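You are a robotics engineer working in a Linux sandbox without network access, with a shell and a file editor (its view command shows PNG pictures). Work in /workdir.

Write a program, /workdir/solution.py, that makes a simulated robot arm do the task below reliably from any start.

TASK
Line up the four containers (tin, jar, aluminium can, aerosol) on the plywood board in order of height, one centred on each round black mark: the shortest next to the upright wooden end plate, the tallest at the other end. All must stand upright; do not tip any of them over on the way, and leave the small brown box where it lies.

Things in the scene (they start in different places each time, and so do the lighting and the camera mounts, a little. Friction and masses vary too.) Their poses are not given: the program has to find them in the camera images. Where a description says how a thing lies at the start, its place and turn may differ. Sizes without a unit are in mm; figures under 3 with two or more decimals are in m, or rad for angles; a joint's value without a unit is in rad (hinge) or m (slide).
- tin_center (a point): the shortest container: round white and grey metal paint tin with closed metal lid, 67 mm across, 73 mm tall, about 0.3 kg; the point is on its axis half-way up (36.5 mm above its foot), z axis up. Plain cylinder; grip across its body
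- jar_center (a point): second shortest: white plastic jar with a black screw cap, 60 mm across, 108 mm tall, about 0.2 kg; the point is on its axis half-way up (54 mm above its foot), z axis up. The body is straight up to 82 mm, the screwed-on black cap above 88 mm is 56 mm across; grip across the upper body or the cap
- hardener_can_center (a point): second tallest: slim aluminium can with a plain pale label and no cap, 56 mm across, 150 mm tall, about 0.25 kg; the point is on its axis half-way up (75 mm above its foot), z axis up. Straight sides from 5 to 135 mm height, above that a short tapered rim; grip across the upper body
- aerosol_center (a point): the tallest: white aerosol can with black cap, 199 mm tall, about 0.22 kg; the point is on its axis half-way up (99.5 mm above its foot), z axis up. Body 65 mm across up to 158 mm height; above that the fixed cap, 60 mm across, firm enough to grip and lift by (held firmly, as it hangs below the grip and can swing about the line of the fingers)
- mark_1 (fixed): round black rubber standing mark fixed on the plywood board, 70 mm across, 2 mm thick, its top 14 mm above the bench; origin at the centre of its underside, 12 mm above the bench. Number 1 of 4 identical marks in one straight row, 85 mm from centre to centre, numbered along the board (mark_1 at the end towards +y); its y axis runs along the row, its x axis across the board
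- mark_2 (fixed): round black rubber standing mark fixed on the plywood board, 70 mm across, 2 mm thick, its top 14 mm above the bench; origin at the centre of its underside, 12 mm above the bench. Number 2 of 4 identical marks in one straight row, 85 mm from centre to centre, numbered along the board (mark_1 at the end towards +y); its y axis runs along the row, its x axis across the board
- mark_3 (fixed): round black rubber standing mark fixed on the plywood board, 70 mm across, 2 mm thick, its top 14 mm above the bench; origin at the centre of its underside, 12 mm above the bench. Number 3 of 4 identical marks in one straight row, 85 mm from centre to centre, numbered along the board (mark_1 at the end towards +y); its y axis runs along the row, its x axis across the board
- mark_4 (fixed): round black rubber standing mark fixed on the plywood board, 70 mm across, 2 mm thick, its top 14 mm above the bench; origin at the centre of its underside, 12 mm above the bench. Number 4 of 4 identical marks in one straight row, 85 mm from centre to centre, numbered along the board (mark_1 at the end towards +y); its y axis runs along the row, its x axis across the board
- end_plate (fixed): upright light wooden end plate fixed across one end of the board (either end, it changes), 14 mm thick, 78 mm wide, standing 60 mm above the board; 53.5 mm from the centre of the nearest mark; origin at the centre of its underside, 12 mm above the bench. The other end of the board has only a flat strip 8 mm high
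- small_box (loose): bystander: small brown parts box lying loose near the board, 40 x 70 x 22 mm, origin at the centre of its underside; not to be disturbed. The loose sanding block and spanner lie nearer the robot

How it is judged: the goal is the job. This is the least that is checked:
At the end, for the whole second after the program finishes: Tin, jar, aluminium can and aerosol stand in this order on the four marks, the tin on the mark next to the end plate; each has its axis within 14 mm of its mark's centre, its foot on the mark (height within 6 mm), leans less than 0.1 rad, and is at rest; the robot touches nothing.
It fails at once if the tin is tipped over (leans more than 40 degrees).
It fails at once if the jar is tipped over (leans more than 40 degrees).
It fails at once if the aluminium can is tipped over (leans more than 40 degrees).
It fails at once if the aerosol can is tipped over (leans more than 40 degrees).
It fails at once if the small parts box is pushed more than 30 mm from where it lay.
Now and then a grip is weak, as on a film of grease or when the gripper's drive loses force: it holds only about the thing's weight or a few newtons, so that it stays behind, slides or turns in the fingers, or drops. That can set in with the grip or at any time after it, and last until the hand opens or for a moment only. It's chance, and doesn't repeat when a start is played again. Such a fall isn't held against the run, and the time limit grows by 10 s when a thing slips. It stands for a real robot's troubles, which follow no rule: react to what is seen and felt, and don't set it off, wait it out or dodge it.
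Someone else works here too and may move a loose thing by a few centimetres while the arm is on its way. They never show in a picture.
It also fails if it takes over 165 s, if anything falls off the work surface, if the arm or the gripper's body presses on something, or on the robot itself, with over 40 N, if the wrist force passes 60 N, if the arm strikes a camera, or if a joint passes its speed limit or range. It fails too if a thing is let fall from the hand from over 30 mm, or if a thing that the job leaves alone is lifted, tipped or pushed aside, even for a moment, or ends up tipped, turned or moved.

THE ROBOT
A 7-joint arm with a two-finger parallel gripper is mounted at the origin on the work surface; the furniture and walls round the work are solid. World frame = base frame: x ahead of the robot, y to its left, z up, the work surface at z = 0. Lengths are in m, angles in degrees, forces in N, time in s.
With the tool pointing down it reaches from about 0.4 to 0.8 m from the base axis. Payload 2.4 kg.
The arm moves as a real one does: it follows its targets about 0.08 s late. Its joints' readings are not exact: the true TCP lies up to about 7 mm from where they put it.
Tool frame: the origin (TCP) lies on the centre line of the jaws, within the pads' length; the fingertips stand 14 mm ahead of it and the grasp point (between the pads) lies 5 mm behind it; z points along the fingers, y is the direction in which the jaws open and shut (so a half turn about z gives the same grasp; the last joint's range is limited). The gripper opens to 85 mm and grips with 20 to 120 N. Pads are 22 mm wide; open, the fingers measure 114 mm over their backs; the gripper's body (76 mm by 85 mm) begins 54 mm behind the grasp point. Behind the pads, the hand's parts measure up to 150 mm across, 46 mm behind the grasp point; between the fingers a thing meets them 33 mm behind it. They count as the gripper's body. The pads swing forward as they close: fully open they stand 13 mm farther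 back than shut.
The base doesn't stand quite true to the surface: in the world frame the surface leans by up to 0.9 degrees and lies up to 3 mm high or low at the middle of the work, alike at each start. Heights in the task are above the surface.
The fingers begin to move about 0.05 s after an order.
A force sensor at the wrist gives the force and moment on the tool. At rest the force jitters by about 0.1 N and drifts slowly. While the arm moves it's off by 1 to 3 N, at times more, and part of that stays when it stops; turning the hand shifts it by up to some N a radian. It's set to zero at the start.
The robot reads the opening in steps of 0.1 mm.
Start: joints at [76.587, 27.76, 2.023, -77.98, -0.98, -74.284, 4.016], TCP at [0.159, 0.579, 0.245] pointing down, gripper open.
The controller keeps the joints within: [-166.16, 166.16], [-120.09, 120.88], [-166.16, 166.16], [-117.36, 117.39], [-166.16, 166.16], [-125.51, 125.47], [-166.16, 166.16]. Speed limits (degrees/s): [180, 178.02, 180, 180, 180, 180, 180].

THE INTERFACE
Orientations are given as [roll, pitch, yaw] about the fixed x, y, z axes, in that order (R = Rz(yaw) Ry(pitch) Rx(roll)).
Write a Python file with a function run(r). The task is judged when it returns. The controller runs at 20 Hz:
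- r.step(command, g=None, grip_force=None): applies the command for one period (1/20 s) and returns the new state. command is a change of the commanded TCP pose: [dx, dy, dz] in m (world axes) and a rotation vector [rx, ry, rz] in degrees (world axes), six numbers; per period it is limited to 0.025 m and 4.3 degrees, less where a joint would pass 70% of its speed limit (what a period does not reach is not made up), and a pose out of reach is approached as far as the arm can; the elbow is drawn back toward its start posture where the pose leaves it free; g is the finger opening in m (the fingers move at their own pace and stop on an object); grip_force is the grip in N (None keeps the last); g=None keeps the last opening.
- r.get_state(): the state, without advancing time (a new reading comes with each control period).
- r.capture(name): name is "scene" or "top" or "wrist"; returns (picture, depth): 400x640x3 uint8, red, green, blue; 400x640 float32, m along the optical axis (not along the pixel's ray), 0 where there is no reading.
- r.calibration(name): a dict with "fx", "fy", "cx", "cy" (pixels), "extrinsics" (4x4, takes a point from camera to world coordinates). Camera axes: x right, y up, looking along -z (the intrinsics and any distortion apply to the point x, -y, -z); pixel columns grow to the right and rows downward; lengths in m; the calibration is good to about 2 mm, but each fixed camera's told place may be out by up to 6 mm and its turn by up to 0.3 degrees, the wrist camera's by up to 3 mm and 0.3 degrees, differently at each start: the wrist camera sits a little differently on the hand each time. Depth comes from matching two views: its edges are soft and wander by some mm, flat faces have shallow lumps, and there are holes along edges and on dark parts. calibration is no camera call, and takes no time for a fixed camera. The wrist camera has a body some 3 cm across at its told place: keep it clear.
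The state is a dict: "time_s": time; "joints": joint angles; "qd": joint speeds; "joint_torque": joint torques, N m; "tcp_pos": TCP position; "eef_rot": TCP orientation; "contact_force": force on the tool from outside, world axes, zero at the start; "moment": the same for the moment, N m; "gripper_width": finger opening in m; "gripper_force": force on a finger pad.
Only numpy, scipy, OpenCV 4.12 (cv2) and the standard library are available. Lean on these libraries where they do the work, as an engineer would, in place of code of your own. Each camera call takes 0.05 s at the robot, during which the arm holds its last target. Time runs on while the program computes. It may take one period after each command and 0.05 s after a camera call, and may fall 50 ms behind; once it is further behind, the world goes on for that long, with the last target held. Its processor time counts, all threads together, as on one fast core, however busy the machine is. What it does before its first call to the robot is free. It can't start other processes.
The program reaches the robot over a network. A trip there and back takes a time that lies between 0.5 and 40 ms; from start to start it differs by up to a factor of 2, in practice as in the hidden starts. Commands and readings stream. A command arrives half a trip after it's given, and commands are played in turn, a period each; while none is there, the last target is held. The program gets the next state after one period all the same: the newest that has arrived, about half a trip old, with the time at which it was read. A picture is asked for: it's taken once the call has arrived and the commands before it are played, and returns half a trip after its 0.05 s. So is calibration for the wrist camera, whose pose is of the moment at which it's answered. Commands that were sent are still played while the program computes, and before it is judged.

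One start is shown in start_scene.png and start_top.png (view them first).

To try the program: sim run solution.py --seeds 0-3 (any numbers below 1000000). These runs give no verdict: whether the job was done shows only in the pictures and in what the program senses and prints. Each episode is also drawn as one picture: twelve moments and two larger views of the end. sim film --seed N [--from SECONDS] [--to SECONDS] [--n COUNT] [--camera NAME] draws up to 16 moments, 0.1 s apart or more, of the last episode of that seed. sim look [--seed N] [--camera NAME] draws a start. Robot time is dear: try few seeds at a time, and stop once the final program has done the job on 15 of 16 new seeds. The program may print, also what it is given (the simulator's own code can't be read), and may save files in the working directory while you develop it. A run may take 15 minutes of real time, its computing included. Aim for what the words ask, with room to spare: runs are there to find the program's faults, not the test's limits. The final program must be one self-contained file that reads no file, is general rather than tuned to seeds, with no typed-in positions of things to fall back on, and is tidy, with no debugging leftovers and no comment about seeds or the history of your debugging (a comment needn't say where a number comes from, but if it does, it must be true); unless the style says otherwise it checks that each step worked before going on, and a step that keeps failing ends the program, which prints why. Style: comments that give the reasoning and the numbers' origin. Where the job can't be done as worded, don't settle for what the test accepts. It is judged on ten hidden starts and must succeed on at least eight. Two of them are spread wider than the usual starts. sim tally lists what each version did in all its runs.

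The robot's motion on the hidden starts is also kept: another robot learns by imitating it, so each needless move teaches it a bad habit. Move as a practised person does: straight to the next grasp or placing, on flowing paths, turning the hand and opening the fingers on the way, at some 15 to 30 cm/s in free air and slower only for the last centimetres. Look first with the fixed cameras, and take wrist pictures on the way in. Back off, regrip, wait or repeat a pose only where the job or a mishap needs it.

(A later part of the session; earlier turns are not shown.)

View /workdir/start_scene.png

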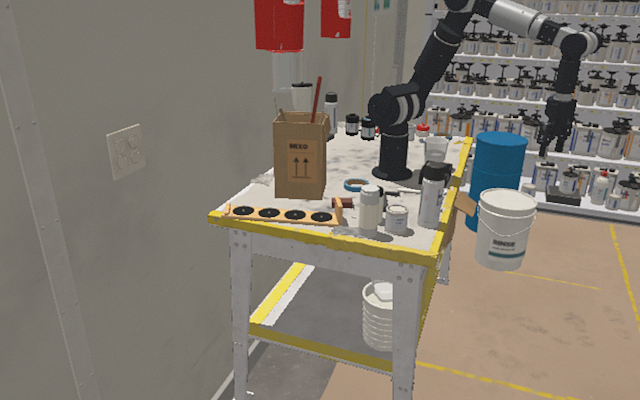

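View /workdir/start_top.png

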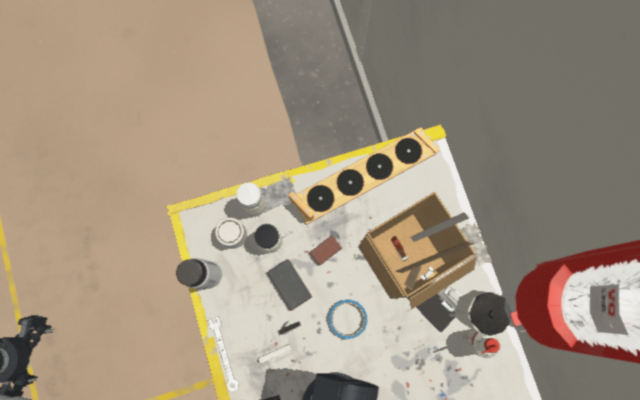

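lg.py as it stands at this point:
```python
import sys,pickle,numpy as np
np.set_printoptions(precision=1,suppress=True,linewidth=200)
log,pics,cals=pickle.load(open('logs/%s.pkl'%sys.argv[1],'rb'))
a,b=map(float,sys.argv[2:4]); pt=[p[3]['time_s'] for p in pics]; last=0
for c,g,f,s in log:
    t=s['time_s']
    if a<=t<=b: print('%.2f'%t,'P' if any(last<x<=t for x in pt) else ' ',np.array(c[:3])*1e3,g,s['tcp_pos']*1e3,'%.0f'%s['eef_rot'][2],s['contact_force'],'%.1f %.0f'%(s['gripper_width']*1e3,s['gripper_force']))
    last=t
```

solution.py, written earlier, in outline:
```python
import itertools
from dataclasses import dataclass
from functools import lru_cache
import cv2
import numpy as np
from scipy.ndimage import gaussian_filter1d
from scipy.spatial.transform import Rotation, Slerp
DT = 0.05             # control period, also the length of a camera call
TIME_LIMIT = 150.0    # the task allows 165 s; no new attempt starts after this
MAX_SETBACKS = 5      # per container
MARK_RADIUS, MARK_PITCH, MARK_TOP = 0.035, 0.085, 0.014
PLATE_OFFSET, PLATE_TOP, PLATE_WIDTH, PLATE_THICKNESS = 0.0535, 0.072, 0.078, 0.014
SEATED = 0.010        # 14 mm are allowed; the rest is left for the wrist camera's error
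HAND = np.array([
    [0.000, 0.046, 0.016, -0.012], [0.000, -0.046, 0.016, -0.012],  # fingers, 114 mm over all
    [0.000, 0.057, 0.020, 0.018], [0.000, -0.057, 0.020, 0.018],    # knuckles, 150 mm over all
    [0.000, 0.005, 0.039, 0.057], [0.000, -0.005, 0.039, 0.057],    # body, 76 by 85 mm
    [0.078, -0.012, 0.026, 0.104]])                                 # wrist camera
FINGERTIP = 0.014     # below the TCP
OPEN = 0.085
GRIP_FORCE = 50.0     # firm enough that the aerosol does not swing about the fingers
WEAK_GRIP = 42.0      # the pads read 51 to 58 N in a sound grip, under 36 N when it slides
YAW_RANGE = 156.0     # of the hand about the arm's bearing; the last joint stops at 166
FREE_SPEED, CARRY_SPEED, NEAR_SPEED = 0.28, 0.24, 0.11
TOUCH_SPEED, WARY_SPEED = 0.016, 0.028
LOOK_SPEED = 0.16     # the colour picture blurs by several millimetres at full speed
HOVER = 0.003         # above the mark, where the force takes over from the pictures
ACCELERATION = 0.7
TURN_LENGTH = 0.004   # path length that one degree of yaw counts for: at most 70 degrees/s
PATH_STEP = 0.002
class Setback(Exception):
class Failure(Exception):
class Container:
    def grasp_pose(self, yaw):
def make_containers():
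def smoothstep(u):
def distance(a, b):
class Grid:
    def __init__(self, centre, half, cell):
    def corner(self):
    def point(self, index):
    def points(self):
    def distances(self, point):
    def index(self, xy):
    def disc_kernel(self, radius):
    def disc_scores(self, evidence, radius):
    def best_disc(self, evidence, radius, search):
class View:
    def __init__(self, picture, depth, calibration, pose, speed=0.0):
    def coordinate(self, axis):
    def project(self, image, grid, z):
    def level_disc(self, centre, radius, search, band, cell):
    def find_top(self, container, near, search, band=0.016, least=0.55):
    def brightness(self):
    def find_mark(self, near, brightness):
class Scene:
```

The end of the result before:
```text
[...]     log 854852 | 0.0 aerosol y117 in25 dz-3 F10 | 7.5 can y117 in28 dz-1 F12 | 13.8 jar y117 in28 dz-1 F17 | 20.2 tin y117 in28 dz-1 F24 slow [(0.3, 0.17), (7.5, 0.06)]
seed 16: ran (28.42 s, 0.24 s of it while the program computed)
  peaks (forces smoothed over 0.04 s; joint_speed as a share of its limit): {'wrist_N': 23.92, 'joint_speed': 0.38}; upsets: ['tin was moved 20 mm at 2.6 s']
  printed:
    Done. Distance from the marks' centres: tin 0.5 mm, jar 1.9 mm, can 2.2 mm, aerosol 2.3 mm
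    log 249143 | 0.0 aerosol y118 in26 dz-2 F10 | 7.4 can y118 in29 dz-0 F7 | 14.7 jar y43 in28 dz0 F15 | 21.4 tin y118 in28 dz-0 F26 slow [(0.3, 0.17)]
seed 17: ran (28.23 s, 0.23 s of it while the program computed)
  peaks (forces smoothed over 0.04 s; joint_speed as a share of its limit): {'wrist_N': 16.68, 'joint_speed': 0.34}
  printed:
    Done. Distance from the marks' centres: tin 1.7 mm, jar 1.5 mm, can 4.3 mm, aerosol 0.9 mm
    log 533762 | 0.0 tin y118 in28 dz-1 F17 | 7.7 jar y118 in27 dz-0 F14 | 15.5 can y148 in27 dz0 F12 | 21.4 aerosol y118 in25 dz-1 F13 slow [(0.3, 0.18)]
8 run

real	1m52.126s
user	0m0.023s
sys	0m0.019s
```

```bash
cd /workdir; python3 lg.py 280067 17.3 21.3; cat > pl.py <<'E'
import sys,pickle,numpy as np,cv2
rows=[]
for key in sys.argv[1:]:
    log,pics,cals=pickle.load(open('logs/%s.pkl'%key,'rb'))
    t=np.array([l[3]['time_s'] for l in log]); P=np.array([l[3]['tcp_pos'] for l in log]); w=np.array([l[3]['gripper_width'] for l in log])
    v=np.r_[0,np.linalg.norm(np.diff(P,axis=0),axis=1)/np.diff(t)]
    a=np.full((330,1900,3),255,'u1')
    for k in range(4): cv2.line(a,(0,320-k*90),(1100,320-k*90),(200,200,200))
    cv2.polylines(a,[np.c_[t*32,320-v*900].astype('i4')],False,(0,0,0))
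    for i in range(1,len(t)):
        c=(0,0,220) if w[i]<.07 else (200,100,0)
        cv2.line(a,(int(1100+(.6-P[i-1,1])*900),int(325-P[i-1,2]*900)),(int(1100+(.6-P[i,1])*900),int(325-P[i,2]*900)),c,1,16)
    rows.append(a); print(key,'len',np.linalg.norm(np.diff(P,axis=0),axis=1).sum())
cv2.imwrite('a.png',np.vstack(rows))
E
python3 pl.py 810934 989248 280067 854852 258329
```

View /workdir/a.png

```text
17.32   [ 0.  -0.1  7. ] None [452.  257.4  87.1] 119 [-1.5  0.3 -3.5] 57.3 54
17.38   [ 0.1 -0.4  8.7] None [451.8 257.2  91.5] 119 [-1.4  0.6 -3.2] 57.3 54
17.43   [ 0.3 -1.2 10.4] None [452.  257.2  98.3] 119 [-1.1  0.6 -3.3] 57.3 54
17.48   [ 0.7 -2.6  9. ] None [452.3 257.1 107. ] 119 [-0.5  0.8 -3.5] 57.3 54
17.52   [ 1.1 -4.1  6.9] None [452.8 256.6 117.1] 119 [-0.1  0.5 -2.2] 57.3 54
17.57   [ 1.6 -6.1  5.8] None [453.6 255.4 127.1] 119 [-0.2  0.6 -1.5] 57.8 39
17.62   [ 1.  -3.8  2.5] None [455.  252.5 135.6] 119 [-1.   1.4 -1.6] 58.2 27
17.68   [ 0.1 -0.5  0.3] None [456.5 247.6 141.9] 119 [-1.6  0.3 -1.7] 58.2 26
17.73   [0. 0. 0.] None [458.  242.4 145.6] 119 [-0.1 -0.8 -0.5] 58.2 26
17.77   [-0.4  1.4 -0.9] None [458.7 239.5 146.7] 119 [-0.1 -0.9 -1. ] 58.2 26
17.82   [-0.8  2.9 -1.9] None [458.8 238.8 146.5] 119 [-0.4 -0.1 -1.4] 58.2 25
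17.88   [-1.   3.7 -3.6] None [458.2 239.4 145.6] 119 [-0.1 -0.5 -1.2] 58.2 24
17.93   [-0.9  3.5 -4.1] None [457.6 241.5 143.7] 119 [-0.7 -1.4 -1.2] 58.2 24
17.98   [-0.7  2.7 -4.7] None [457.2 245.1 140.7] 119 [-1.  -0.4 -1.1] 58.2 24
18.02   [-0.5  1.7 -5.2] None [456.7 249.  136.8] 119 [-0.8  0.3 -1.5] 58.2 24
18.07   [-0.4  1.3 -5.3] None [455.9 252.3 131.9] 119 [-0.5  0.2 -1.1] 58.2 24
18.12   [-0.   0.2 -1.4] None [454.9 254.6 126.4] 119 [-0.3  0.1 -1.7] 58.2 23
18.18   [-0.   0.2 -1.4] None [453.7 256.  120.9] 119 [-0.7 -0.2 -2.6] 58.2 23
18.23   [-0.   0.2 -1.4] None [452.7 256.5 117.3] 119 [-1.2 -0.1 -2.7] 58.2 19
18.27   [-0.   0.2 -1.4] None [452.4 257.  115.7] 119 [-0.6 -0.1 -4.3] 55.0 30
18.32   [-0.   0.2 -1.4] None [452.7 257.7 114.8] 119 [-0.9  0.4 -3.1] 54.5 26
18.38   [-0.   0.2 -1.4] None [453.  257.9 114. ] 119 [-1.   0.2 -1.9] 54.3 26
18.43   [-0.   0.1 -1.4] None [453.3 257.9 113.1] 119 [-1.6  0.9  3. ] 54.3 26
18.48   [-0.   0.1 -1.4] None [453.7 258.1 112.3] 119 [-1.1  1.1  3.4] 54.3 27
18.52   [-0.   0.1 -1.4] None [453.9 258.3 111.2] 119 [-1.   1.6  3.9] 54.3 29
18.57   [-0.   0.1 -1.4] None [453.9 258.4 109.9] 119 [-0.7  1.3  3.9] 54.3 31
18.62   [-0.   0.1 -1.4] None [454.  258.4 108.4] 119 [-0.   1.3  4.6] 54.3 34
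18.68   [0.  0.  4.5] 0.085 [454.1 258.2 106.9] 119 [0.4 0.8 5.6] 54.3 37
18.73   [0. 0. 0.] 0.085 [453.8 258.  105.8] 119 [-0.   0.6 -1.6] 55.0 13
18.77   [0. 0. 0.] 0.085 [452.7 257.3 106.1] 119 [-1.   0.   0.4] 61.6 0
18.82   [0. 0. 0.] 0.085 [452.1 256.9 106.8] 119 [-1.   0.2  0.2] 68.6 0
18.88   [0. 0. 0.] 0.085 [452.  256.8 107.1] 119 [-1.  -0.1 -0.1] 75.5 0
18.93   [0. 0. 0.] 0.085 [452.1 256.8 107.3] 119 [-1.   0.1  0.1] 82.1 0
19.07 P [ 0.1  0.3 -1.7] None [452.6 257.2 108. ] 119 [-0.8  0.2  0.1] 85.0 0
19.12   [ 0.1  0.7 -3.4] None [452.7 257.4 108.1] 119 [-0.5  0.1  0.2] 85.0 0
19.17   [ 0.2  1.  -5.2] None [452.9 257.7 107.8] 119 [-1.2 -0.2  0.7] 85.0 0
19.22   [ 0.2  1.  -5.4] None [454.  258.9 106. ] 119 [-1.2  0.   0.7] 85.0 0
19.27   [ 0.2  0.9 -4.4] None [455.  260.3 102.1] 119 [-0.8  0.2  0.4] 85.0 0
19.32   [ 0.1  0.5 -2.5] None [455.2 261.4  96.6] 119 [-0.7  0.2  0.2] 85.0 0
19.37   [ 0.   0.2 -1. ] None [454.5 261.9  90.8] 119 [-0.8  0.1 -0.4] 85.0 0
19.42   [ 0.   0.1 -0.5] None [453.7 262.1  86.6] 119 [-0.7  0.1 -0.3] 85.0 0
19.47   [0. 0. 0.] 0.0 [453.4 262.2  84.4] 119 [-1.   0.1 -0.4] 85.0 0
19.61 P [0. 0. 0.] None [453.7 262.1  83.9] 119 [-0.7 -0.1  0.3] 72.8 0
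19.66   [0. 0. 0.] None [453.7 262.1  83.9] 119 [-0.7  0.1  0.2] 65.8 0
19.71   [0. 0. 0.] None [453.7 262.1  84. ] 119 [-1.5  1.1 17.4] 58.7 14
19.76   [0. 0. 0.] None [453.9 262.1  84.6] 119 [-1.3 -0.6 -0.6] 57.3 53
19.81   [0. 0. 0.] None [453.9 262.2  84.6] 119 [-0.8 -0.1 -1.3] 57.3 54
19.86   [ 0.  -0.   1.7] None [453.8 262.2  84.6] 119 [-0.6  0.1 -1.6] 57.3 54
19.91   [ 0.  -0.   3.5] None [453.8 262.2  84.6] 119 [-0.7  0.3 -2. ] 57.3 54
19.96   [ 0.  -0.   5.2] None [453.4 262.   85.2] 119 [-0.6  0.3 -2.6] 57.3 54
20.01   [ 0.  -0.1  7. ] None [452.7 261.5  87.6] 119 [-0.9  0.  -2.6] 57.3 54
20.06   [ 0.1 -0.4  8.7] None [452.5 261.3  92.3] 119 [-0.9  0.7 -2.7] 57.3 54
20.11   [ 0.3 -1.2 10.4] None [452.8 261.4  99.2] 119 [-1.1  0.1 -2.8] 57.3 54
20.16   [ 0.7 -2.6  9. ] None [453.2 261.3 108. ] 119 [-0.2  0.5 -2.1] 57.3 54
20.21   [ 1.1 -4.1  6.9] None [453.6 260.9 118.1] 119 [-1.1  0.5 -1.3] 57.3 54
20.26   [ 1.6 -6.1  5.8] None [454.4 259.7 128. ] 119 [-1.4  1.1 -1.2] 57.3 54
20.31   [ 2.3 -8.7  5.2] None [455.7 256.8 136.4] 119 [-1.   1.6 -1.2] 57.3 54
20.36   [  2.8 -10.7   4.6] None [457.2 251.5 143. ] 119 [-1.5  1.6 -1.7] 57.3 54
20.41   [  2.9 -11.    4. ] None [459.1 243.4 148.1] 119 [-1.1  1.3 -1.9] 57.3 54
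20.46   [  2.9 -11.1   3.7] None [462.  233.3 152.8] 119 [-0.5  1.4 -1.4] 57.3 54
20.51   [  2.9 -11.1   3.4] None [465.5 222.1 157.2] 119 [-1.1  1.1 -1.4] 57.3 54
20.56   [  2.9 -11.2   3.1] None [468.8 210.6 161.1] 119 [-0.5  0.1 -0.2] 57.3 54
20.61   [  2.9 -11.3   2.8] None [471.7 199.1 164.6] 119 [-1.7  0.2 -1.5] 57.3 54
20.66   [  2.9 -11.3   2.7] None [474.6 187.7 167.6] 119 [-0.8  0.6 -2.2] 57.3 54
20.71   [  3.  -11.3   2.6] None [477.3 176.2 170.2] 119 [-1.   0.2 -1. ] 57.3 54
20.76   [  3.  -11.3   2.6] None [479.6 164.5 172.5] 119 [-1.3 -0.4 -0.8] 58.4 21
20.81   [  3.  -11.4   2.4] None [482.1 153.  174.8] 119 [-1.5  0.1 -1.2] 58.6 15
20.86   [  3.  -11.4   2.1] None [485.  141.6 177.2] 119 [-1.5  0.4 -1.7] 56.5 54
21.00 P [  2.6 -11.5   2.5] None [492.4 114.7 182.7] 119 [-0.4 -2.4 -1.2] 56.4 53
21.05   [  2.1 -11.5   2.9] None [492.7 112.9 183. ] 119 [-1.2  2.1 -2.3] 56.4 53
21.10   [  2.1 -11.6   2.4] None [493.3 108.  183.8] 119 [-0.8  2.1 -2.1] 56.4 53
21.15   [  2.7 -11.6   1. ] None [495.2  98.5 186. ] 119 [-1.6  1.3 -2.6] 56.4 53
21.20   [  3.  -11.6   0. ] None [497.8  86.8 188.7] 119 [-1.2  0.3 -2. ] 56.4 53
21.25   [  3.  -11.6  -0.1] None [500.7  74.5 190.7] 119 [-0.7  1.1 -2.2] 56.4 53
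21.30   [  3.  -11.6  -0.3] None [503.8  62.5 192. ] 119 [-0.7  0.6 -2. ] 56.4 53
810934 len 4.2626810284932235
989248 len 4.699527819487585
280067 len 4.182133168540651
854852 len 3.9901470488247943
258329 len 4.826927835510553
```

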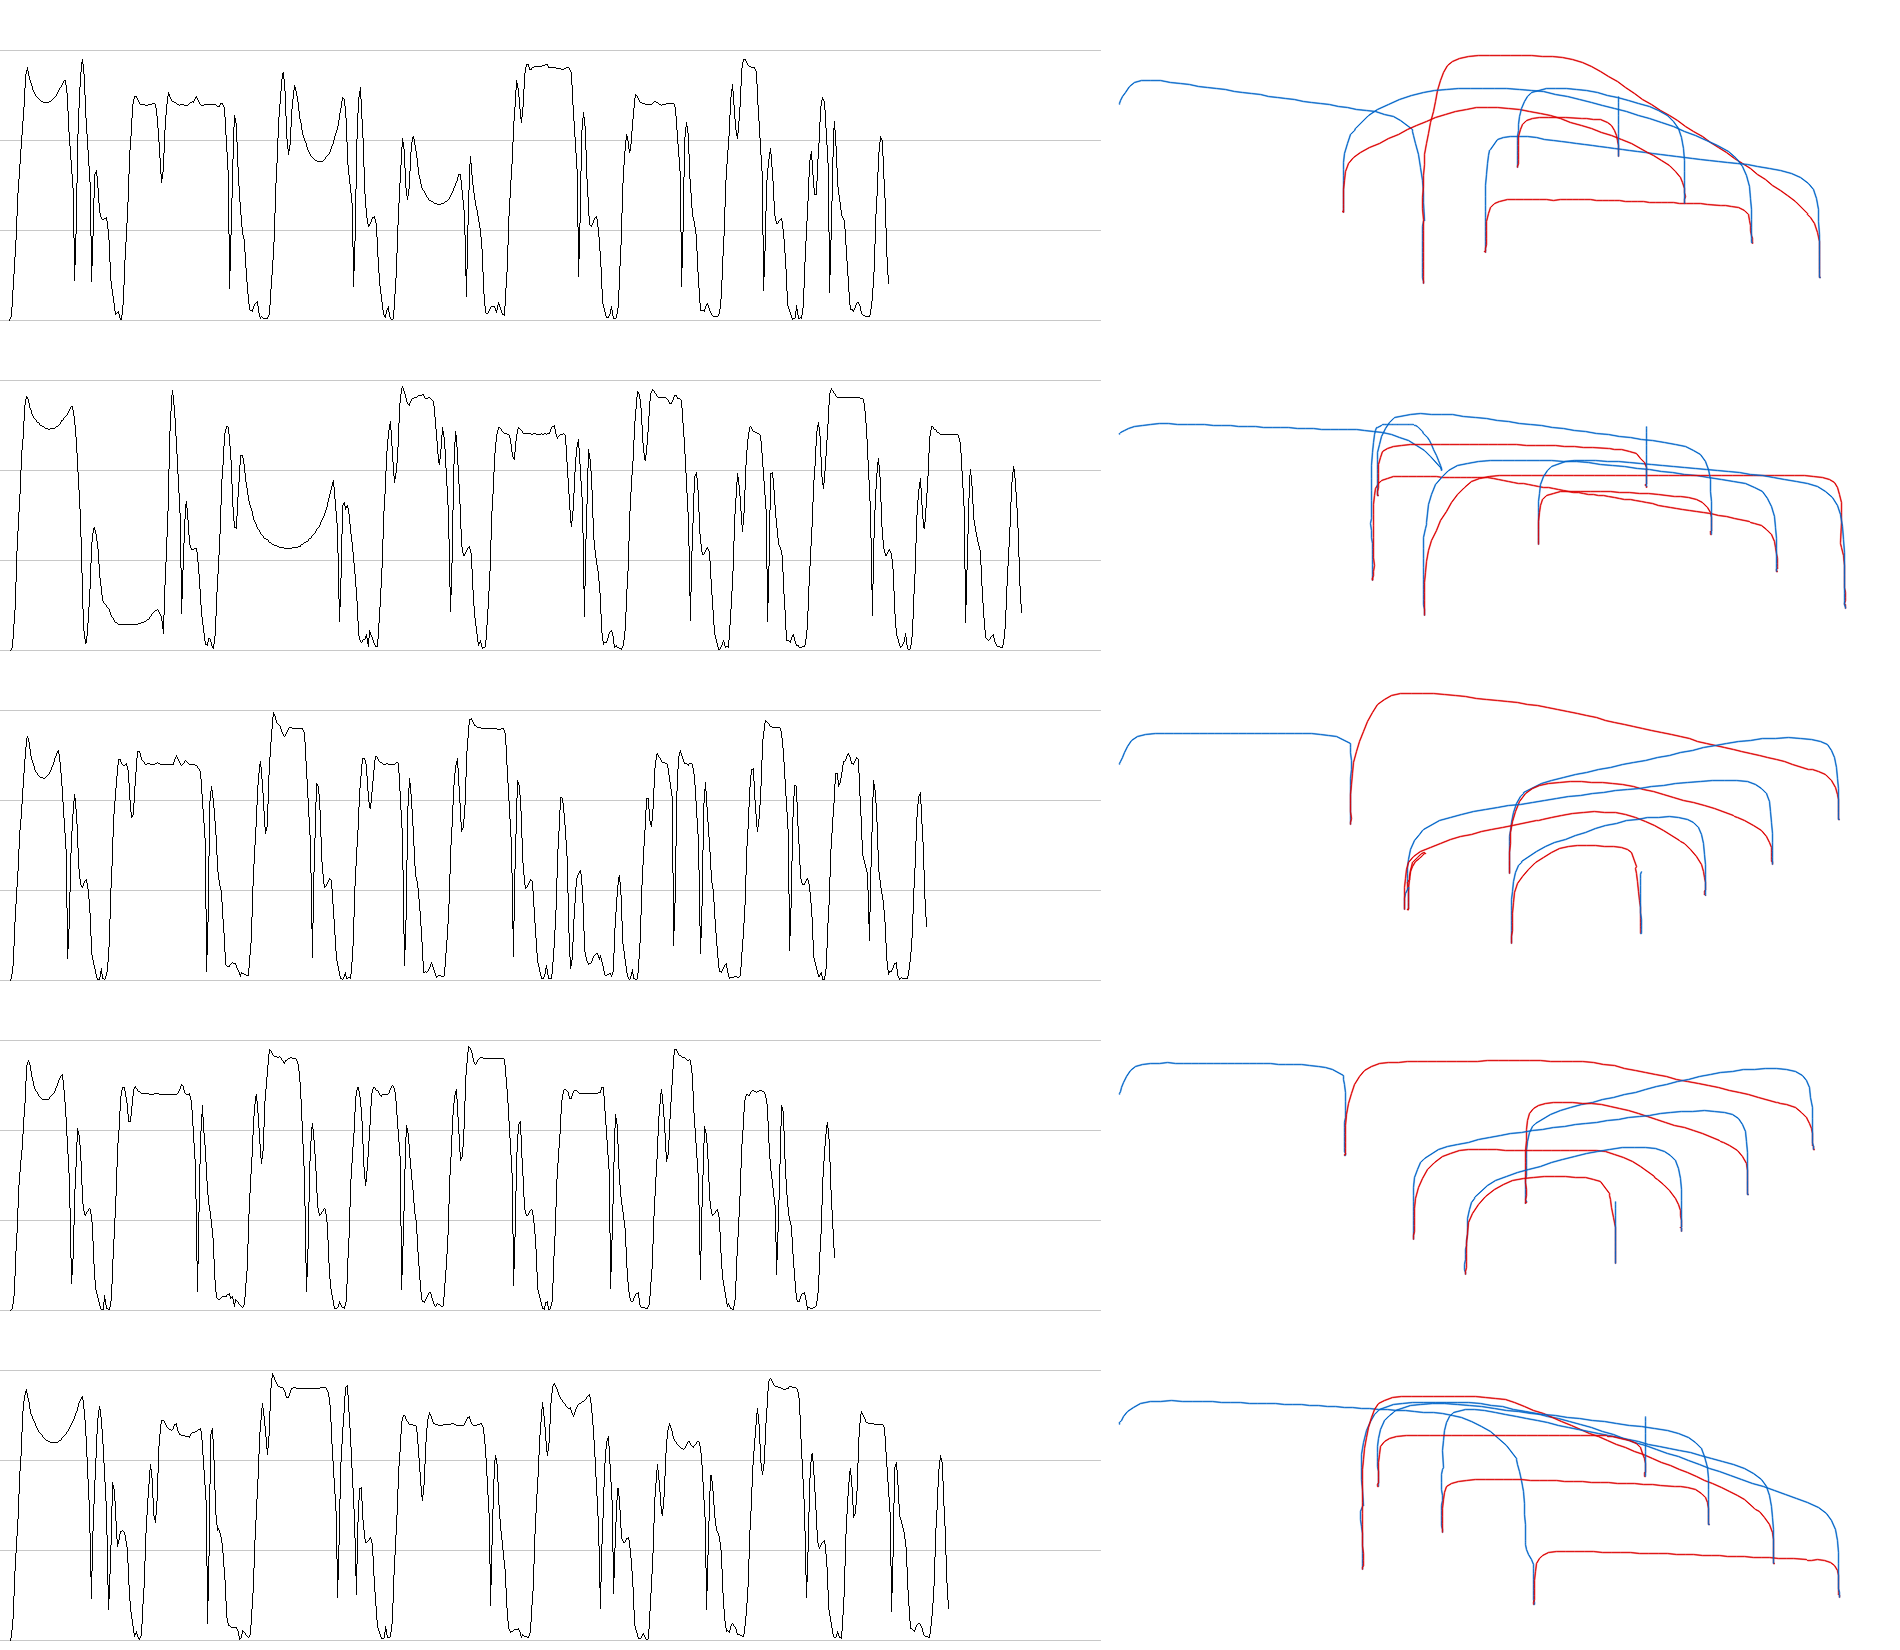

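```bash
cd /workdir; cat > t4.py <<'E'
import glob,pickle,numpy as np,cv2
from solution import *
Q=[];P=[]
for f in sorted(glob.glob('logs/*.pkl')):
    log,pics,cals=pickle.load(open(f,'rb')); Q+=[l[3]['joints'] for l in log]; P+=[l[3]['tcp_pos'] for l in log]
Q=np.array(Q);P=np.array(P); print(Q.min(0),Q.max(0)); r=np.hypot(P[:,0],P[:,1]); i=Q[:,3].argmin(); print(P[i],r[i],r.min())
a=np.radians(Q[:,1]);b=a-np.radians(Q[:,3])
A=np.r_[np.c_[np.sin(a),np.sin(b),np.ones(len(a)),0*a],np.c_[np.cos(a),np.cos(b),0*a,np.ones(len(a))]]
w,res=np.linalg.lstsq(A,np.r_[r,P[:,2]],rcond=None)[:2]; print(w,np.sqrt(res/len(A)))
D=np.sqrt(w[0]**2+w[1]**2+2*w[0]*w[1]*np.cos(np.radians(117.3)))
for z in (.045,.08,.12,.18): print(z,np.sqrt(D*D-(z-w[3])**2)+w[2])
log,pics=pickle.load(open('ex.pkl','rb')); p=[p for p in pics if p['tag']=='c2'][0]; V=View(*p['pic'],p['cal'],p['cal']['extrinsics'])
print('block',np.median(V.z[75:95,190:220]),'box',np.median(V.z[210:230,262:272]),'bench',np.median(V.z[150:170,200:220]))
E
python3 t4.py
```

```text
[ -19.03452408    3.16147062  -21.41663816 -116.76999198   -4.99595954
  -82.28341623 -147.02342586] [ 76.58911476  49.23107897  10.05739325 -64.23535155  13.59928379
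 -37.7981951   62.92944744]
[0.39657136 0.14255304 0.04622504] 0.42141453762031983 0.3851160241620128
[ 0.4356144   0.40697981 -0.00255397 -0.02638046] [0.00586347]
0.045 0.43065818558371377
0.08 0.4234168503620145
0.12 0.411379241141868
0.18 0.38497028537754163
block 0.025736183 box 0.022564158 bench 0.0030535758
```

```bash
cd /workdir; cat > t5.py <<'E'
import glob,pickle,numpy as np
np.set_printoptions(precision=2,suppress=True,linewidth=200)
Q=[];P=[]
for f in sorted(glob.glob('logs/*.pkl')):
    log,pics,cals=pickle.load(open(f,'rb')); q=np.array([l[3]['joints'] for l in log]); p=np.array([l[3]['tcp_pos'] for l in log]); e=np.array([l[3]['eef_rot'] for l in log])
    c=cals['wrist'][1]['tcp_pos']+np.cumsum([l[0][:3] for l in log],0)
    i=q[:,3].argmin(); print(f,q[i],p[i]*1e3,'r%.3f'%np.hypot(*p[i,:2]),e[i],(p[i]-c[i])*1e3,'end',(p[-1]-c[-1])*1e3,e[-1])
    Q+=list(q);P+=list(p)
Q=np.array(Q);P=np.array(P); k=Q[:,3]<-100; r=np.hypot(P[k,0],P[k,1]); z=P[k,2]; q=np.radians(Q[k,3])
A=np.c_[np.ones(k.sum()),np.cos(q),np.sin(q),2*z]; w,res=np.linalg.lstsq(A,r*r+z*z,rcond=None)[:2]; print(w*1e3,np.sqrt(res/k.sum())/.84*1e3)
for lim in (-115,-116,-117):
  D2=w[0]+w[1]*np.cos(np.radians(lim))+w[2]*np.sin(np.radians(lim))+w[3]**2
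  print(lim,np.sqrt(D2),[round(np.sqrt(D2-(z-w[3])**2),3) for z in (.045,.083,.125,.18)])
E
python3 t5.py
```

```text
logs/026177.pkl [  34.48   16.14    1.11 -114.79   -0.45  -49.22  -79.76] [370.63 221.49 123.07] r0.432 [-179.86    0.05  115.64] [-0.37 -0.51 -0.16] end [ 0.34  0.03 -0.33] [179.87   0.05 115.64]
logs/249143.pkl [  19.46   27.13    0.06 -113.42   -0.06  -39.59  -98.87] [443.5  120.69  44.8 ] r0.460 [-179.87   -0.01  118.46] [-0.5  -0.31  0.25] end [ 0.84  0.35 -1.03] [179.77   0.01 118.43]
logs/258329.pkl [  36.69   27.29  -18.29 -116.68   13.57  -38.07 -135.1 ] [392.27 118.12  46.96] r0.410 [-179.97   -0.08  144.68] [-0.77  0.17 -9.06] end [ 0.52  0.05 -0.27] [179.86   0.07 122.25]
logs/280067.pkl [  33.16   26.06  -10.46 -116.77    7.39  -37.93 -100.95] [396.57 142.55  46.23] r0.421 [-179.84    0.03  118.88] [-0.43 -0.45 -0.26] end [ 0.53 -0.1  -1.14] [179.83   0.04 118.87]
logs/379493.pkl [  45.95   20.43   -5.39 -116.62    2.67  -43.23  -83.28] [338.72 252.37  84.6 ] r0.422 [-179.85    0.08  122.27] [-0.28 -0.63 -0.26] end [ 0.65  0.32 -1.62] [179.8    0.01 122.26]
logs/444332.pkl [  21.21   21.09   -5.8  -116.37    3.    -42.82 -103.61] [415.59  85.66  81.13] r0.424 [-179.85    0.01  117.23] [-0.41 -0.34 -0.54] end [ 0.39  0.02 -0.86] [179.85   0.06 117.24]
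logs/469900.pkl [  31.71   27.31   -0.76 -113.79    0.54  -39.03  -85.46] [407.6  205.62  42.09] r0.457 [-179.88    0.02  116.1 ] [-0.4  -0.38 -0.57] end [ 0.64  0.18 -0.95] [179.81   0.01 116.09]
logs/501234.pkl [  29.92   29.42  -10.22 -112.11    7.93  -39.14 -117.7 ] [432.06 134.94  40.63] r0.453 [-179.99    0.    132.56] [ 0.05 -0.04 -5.14] end [ 0.37  0.04 -0.54] [179.86   0.05 117.57]
logs/533762.pkl [  47.05   27.94   -4.24 -111.99    3.06  -40.23  -77.35] [357.01 292.76  47.44] r0.462 [-179.95    0.03  118.34] [ 0.01 -0.24 -0.32] end [ 0.53  0.04 -0.48] [179.85   0.07 118.35]
logs/561495.pkl [  25.39   21.73   -5.78 -115.71    3.1   -42.84  -90.26] [412.58 117.73  79.5 ] r0.429 [-179.87    0.04  108.03] [-0.42 -0.27 -0.55] end [ 0.37  0.04 -0.58] [179.86   0.05 115.54]
logs/766448.pkl [  19.72   16.82   -1.34 -114.24    0.48  -49.06  -98.07] [419.7  104.73 121.71] r0.433 [-179.88    0.01  116.22] [-0.3  -0.27 -0.48] end [ 0.36  0.01 -0.47] [179.86   0.06 116.23]
logs/810934.pkl [  23.52   12.72   -1.06 -110.29    0.25  -57.11  -94.75] [415.41 135.67 175.13] r0.437 [-179.88    0.01  117.14] [-0.26 -0.33 -0.36] end [ 0.58  0.08 -0.46] [179.84   0.06 117.16]
logs/819629.pkl [  40.79   25.63   -5.91 -116.52    4.07  -38.2   -83.25] [367.64 223.41  46.55] r0.430 [-179.85    0.06  115.53] [-0.36 -0.59  0.01] end [ 0.61  0.05 -1.37] [179.81   0.02 115.54]
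logs/838303.pkl [  46.02   20.46   -2.95 -116.43    1.44  -43.3   -74.55] [332.7  268.4   83.92] r0.427 [-179.86    0.08  116.79] [-0.3 -0.6 -0.5] end [ 0.54  0.06 -0.88] [179.83   0.02 116.79]
logs/854852.pkl [  39.98   20.72   -0.32 -115.63    0.13  -43.8   -77.84] [356.65 251.43  84.61] r0.436 [-179.86    0.06  117.46] [-0.35 -0.57 -0.32] end [ 0.82  0.23 -1.01] [179.79   0.02 117.46]
logs/939372.pkl [  42.54   26.37    0.3  -114.55   -0.23  -39.23  -76.1 ] [354.63 281.4   45.59] r0.453 [-179.86    0.05  119.13] [-0.37 -0.6   0.02] end [ 0.62  0.15 -1.15] [179.82   0.03 119.13]
logs/963383.pkl [  36.6    21.3     1.78 -114.52   -0.96  -44.3   -77.68] [371.79 247.6   84.79] r0.447 [-179.89    0.04  116.66] [-0.21 -0.4   0.03] end [ 0.54  0.08 -0.31] [179.85   0.05 116.66]
logs/989248.pkl [  18.24   18.73    0.52 -111.13   -0.25  -50.27 -101.62] [440.66 112.67 123.11] r0.455 [-179.88   -0.    120.55] [-0.34 -0.33 -0.32] end [ 0.48  0.03 -0.54] [179.85   0.07 120.56]
[264.76 323.42 -79.69 -19.72] [8.17]
-115 0.44798279174383976 [np.float64(0.443), np.float64(0.436), np.float64(0.424), np.float64(0.401)]
-116 0.4415822832084928 [np.float64(0.437), np.float64(0.429), np.float64(0.417), np.float64(0.394)]
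-117 0.4351121843647427 [np.float64(0.43), np.float64(0.423), np.float64(0.41), np.float64(0.387)]
```

```bash
cd /workdir; cat > reach.py <<'E'
import numpy as np
np.set_printoptions(precision=1,suppress=True,linewidth=200)
def run(r):
    s=r.get_state(); cur=np.r_[s['tcp_pos'],s['eef_rot'][2]]
    def go(p,T,w=4):
        a=cur.copy(); p=np.array(p,float); n=int(T*20)
        for i in range(1,n+w+1):
            u=min(i/n,1); q=a+(p-a)*(3*u*u-2*u**3); d=q-cur; cur[:]=q; s=r.step([*d[:3],0,0,d[3]])
        print(cur*[1e3,1e3,1e3,1],(s['tcp_pos']-cur[:3])*1e3,s['eef_rot'],s['joints'],s['contact_force'])
    go([.44,.25,.29,95],2); go([.43,.025,.27,95],1.3)
    for x in (.40,.38,.36):
        go([x,.025,.16,95],.8); go([x,.025,.048,95],.9); go([x,.025,.16,95],.9)
    go([.45,.025,.25,95],1,20)
E
sim run reach.py --seeds 5
```

```text
seed 5: ran (16.62 s)
  peaks (forces smoothed over 0.04 s; joint_speed as a share of its limit): {'wrist_N': 0.85, 'joint_speed': 0.3}
  printed:
    [440. 250. 290.  95.] [ 0.1 -0.7  0.4] [180.   -0.1  94.9] [ 39.7  16.2  -7.9 -88.4   2.3 -75.5 -63.4] [-0.1 -0.2  0. ]
    [430.  25. 270.  95.] [-0.1 -1.1  0.1] [180.    0.   94.9] [  21.4    9.   -15.2 -100.6    2.5  -70.7  -89.2] [-0.  0. -0.]
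    [400.  25. 160.  95.] [-0.6 -0.2 -0.3] [-179.9    0.    95. ] [  21.9   12.6  -14.9 -114.1    4.   -53.8  -90. ] [-0.1 -0.2 -0.1]
    [400.  25.  48.  95.] [-0.1  0.  -0.5] [-179.9    0.    95. ] [  27.6   28.1  -23.1 -116.9   17.3  -38.3 -101.7] [-0.1 -0.2  0.1]
    [400.  25. 160.  95.] [0.2 0.2 0.6] [179.9  -0.1  95. ] [  33.7   16.7  -28.9 -111.3    9.9  -54.3  -94.8] [-0.  -0.1 -0.2]
    [380.  25. 160.  95.] [0.  0.1 0.1] [180.  -0.  95.] [  36.2   14.6  -30.3 -114.1    9.1  -53.6  -93.6] [ 0.  -0.1 -0. ]
    [380.  25.  48.  95.] [-0.6 -0.7 -0.7] [-179.9    0.1   95. ] [  38.    32.1  -35.8 -117.1   28.9  -39.8 -111.3] [-0.2 -0.3 -0. ]
    [380.  25. 160.  95.] [0.2 0.3 0.6] [179.9  -0.1  95. ] [  48.6   21.5  -46.2 -111.2   18.9  -55.  -101.7] [ 0.  -0.3 -0. ]
    [360.  25. 160.  95.] [0.  0.1 0.1] [180.  -0.  95.] [  52.2   19.5  -48.3 -113.9   17.9  -54.2 -100.1] [ 0.1 -0.1  0.1]
    [360.  25.  48.  95.] [-0.8 -0.1 -1.1] [-179.8    0.1   95.1] [  48.2   39.3  -49.7 -117.2   43.7  -44.2 -123.7] [-0.  -0.4  0.2]
    [360.  25. 160.  95.] [0.2 0.1 0.4] [179.9  -0.1  95. ] [  60.6   31.5  -64.2 -111.3   33.6  -58.5 -113.9] [ 0.  -0.2 -0.1]
    [450.  25. 250.  95.] [ 0.1 -0.   0. ] [-180.    0.   95.] [  41.7   22.4  -43.5  -94.4   16.2  -69.7 -100.3] [-0.3 -0.2  0.1]
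seed 5 drawn, picture: /workdir/pics/film_34_5.png
1 run
```

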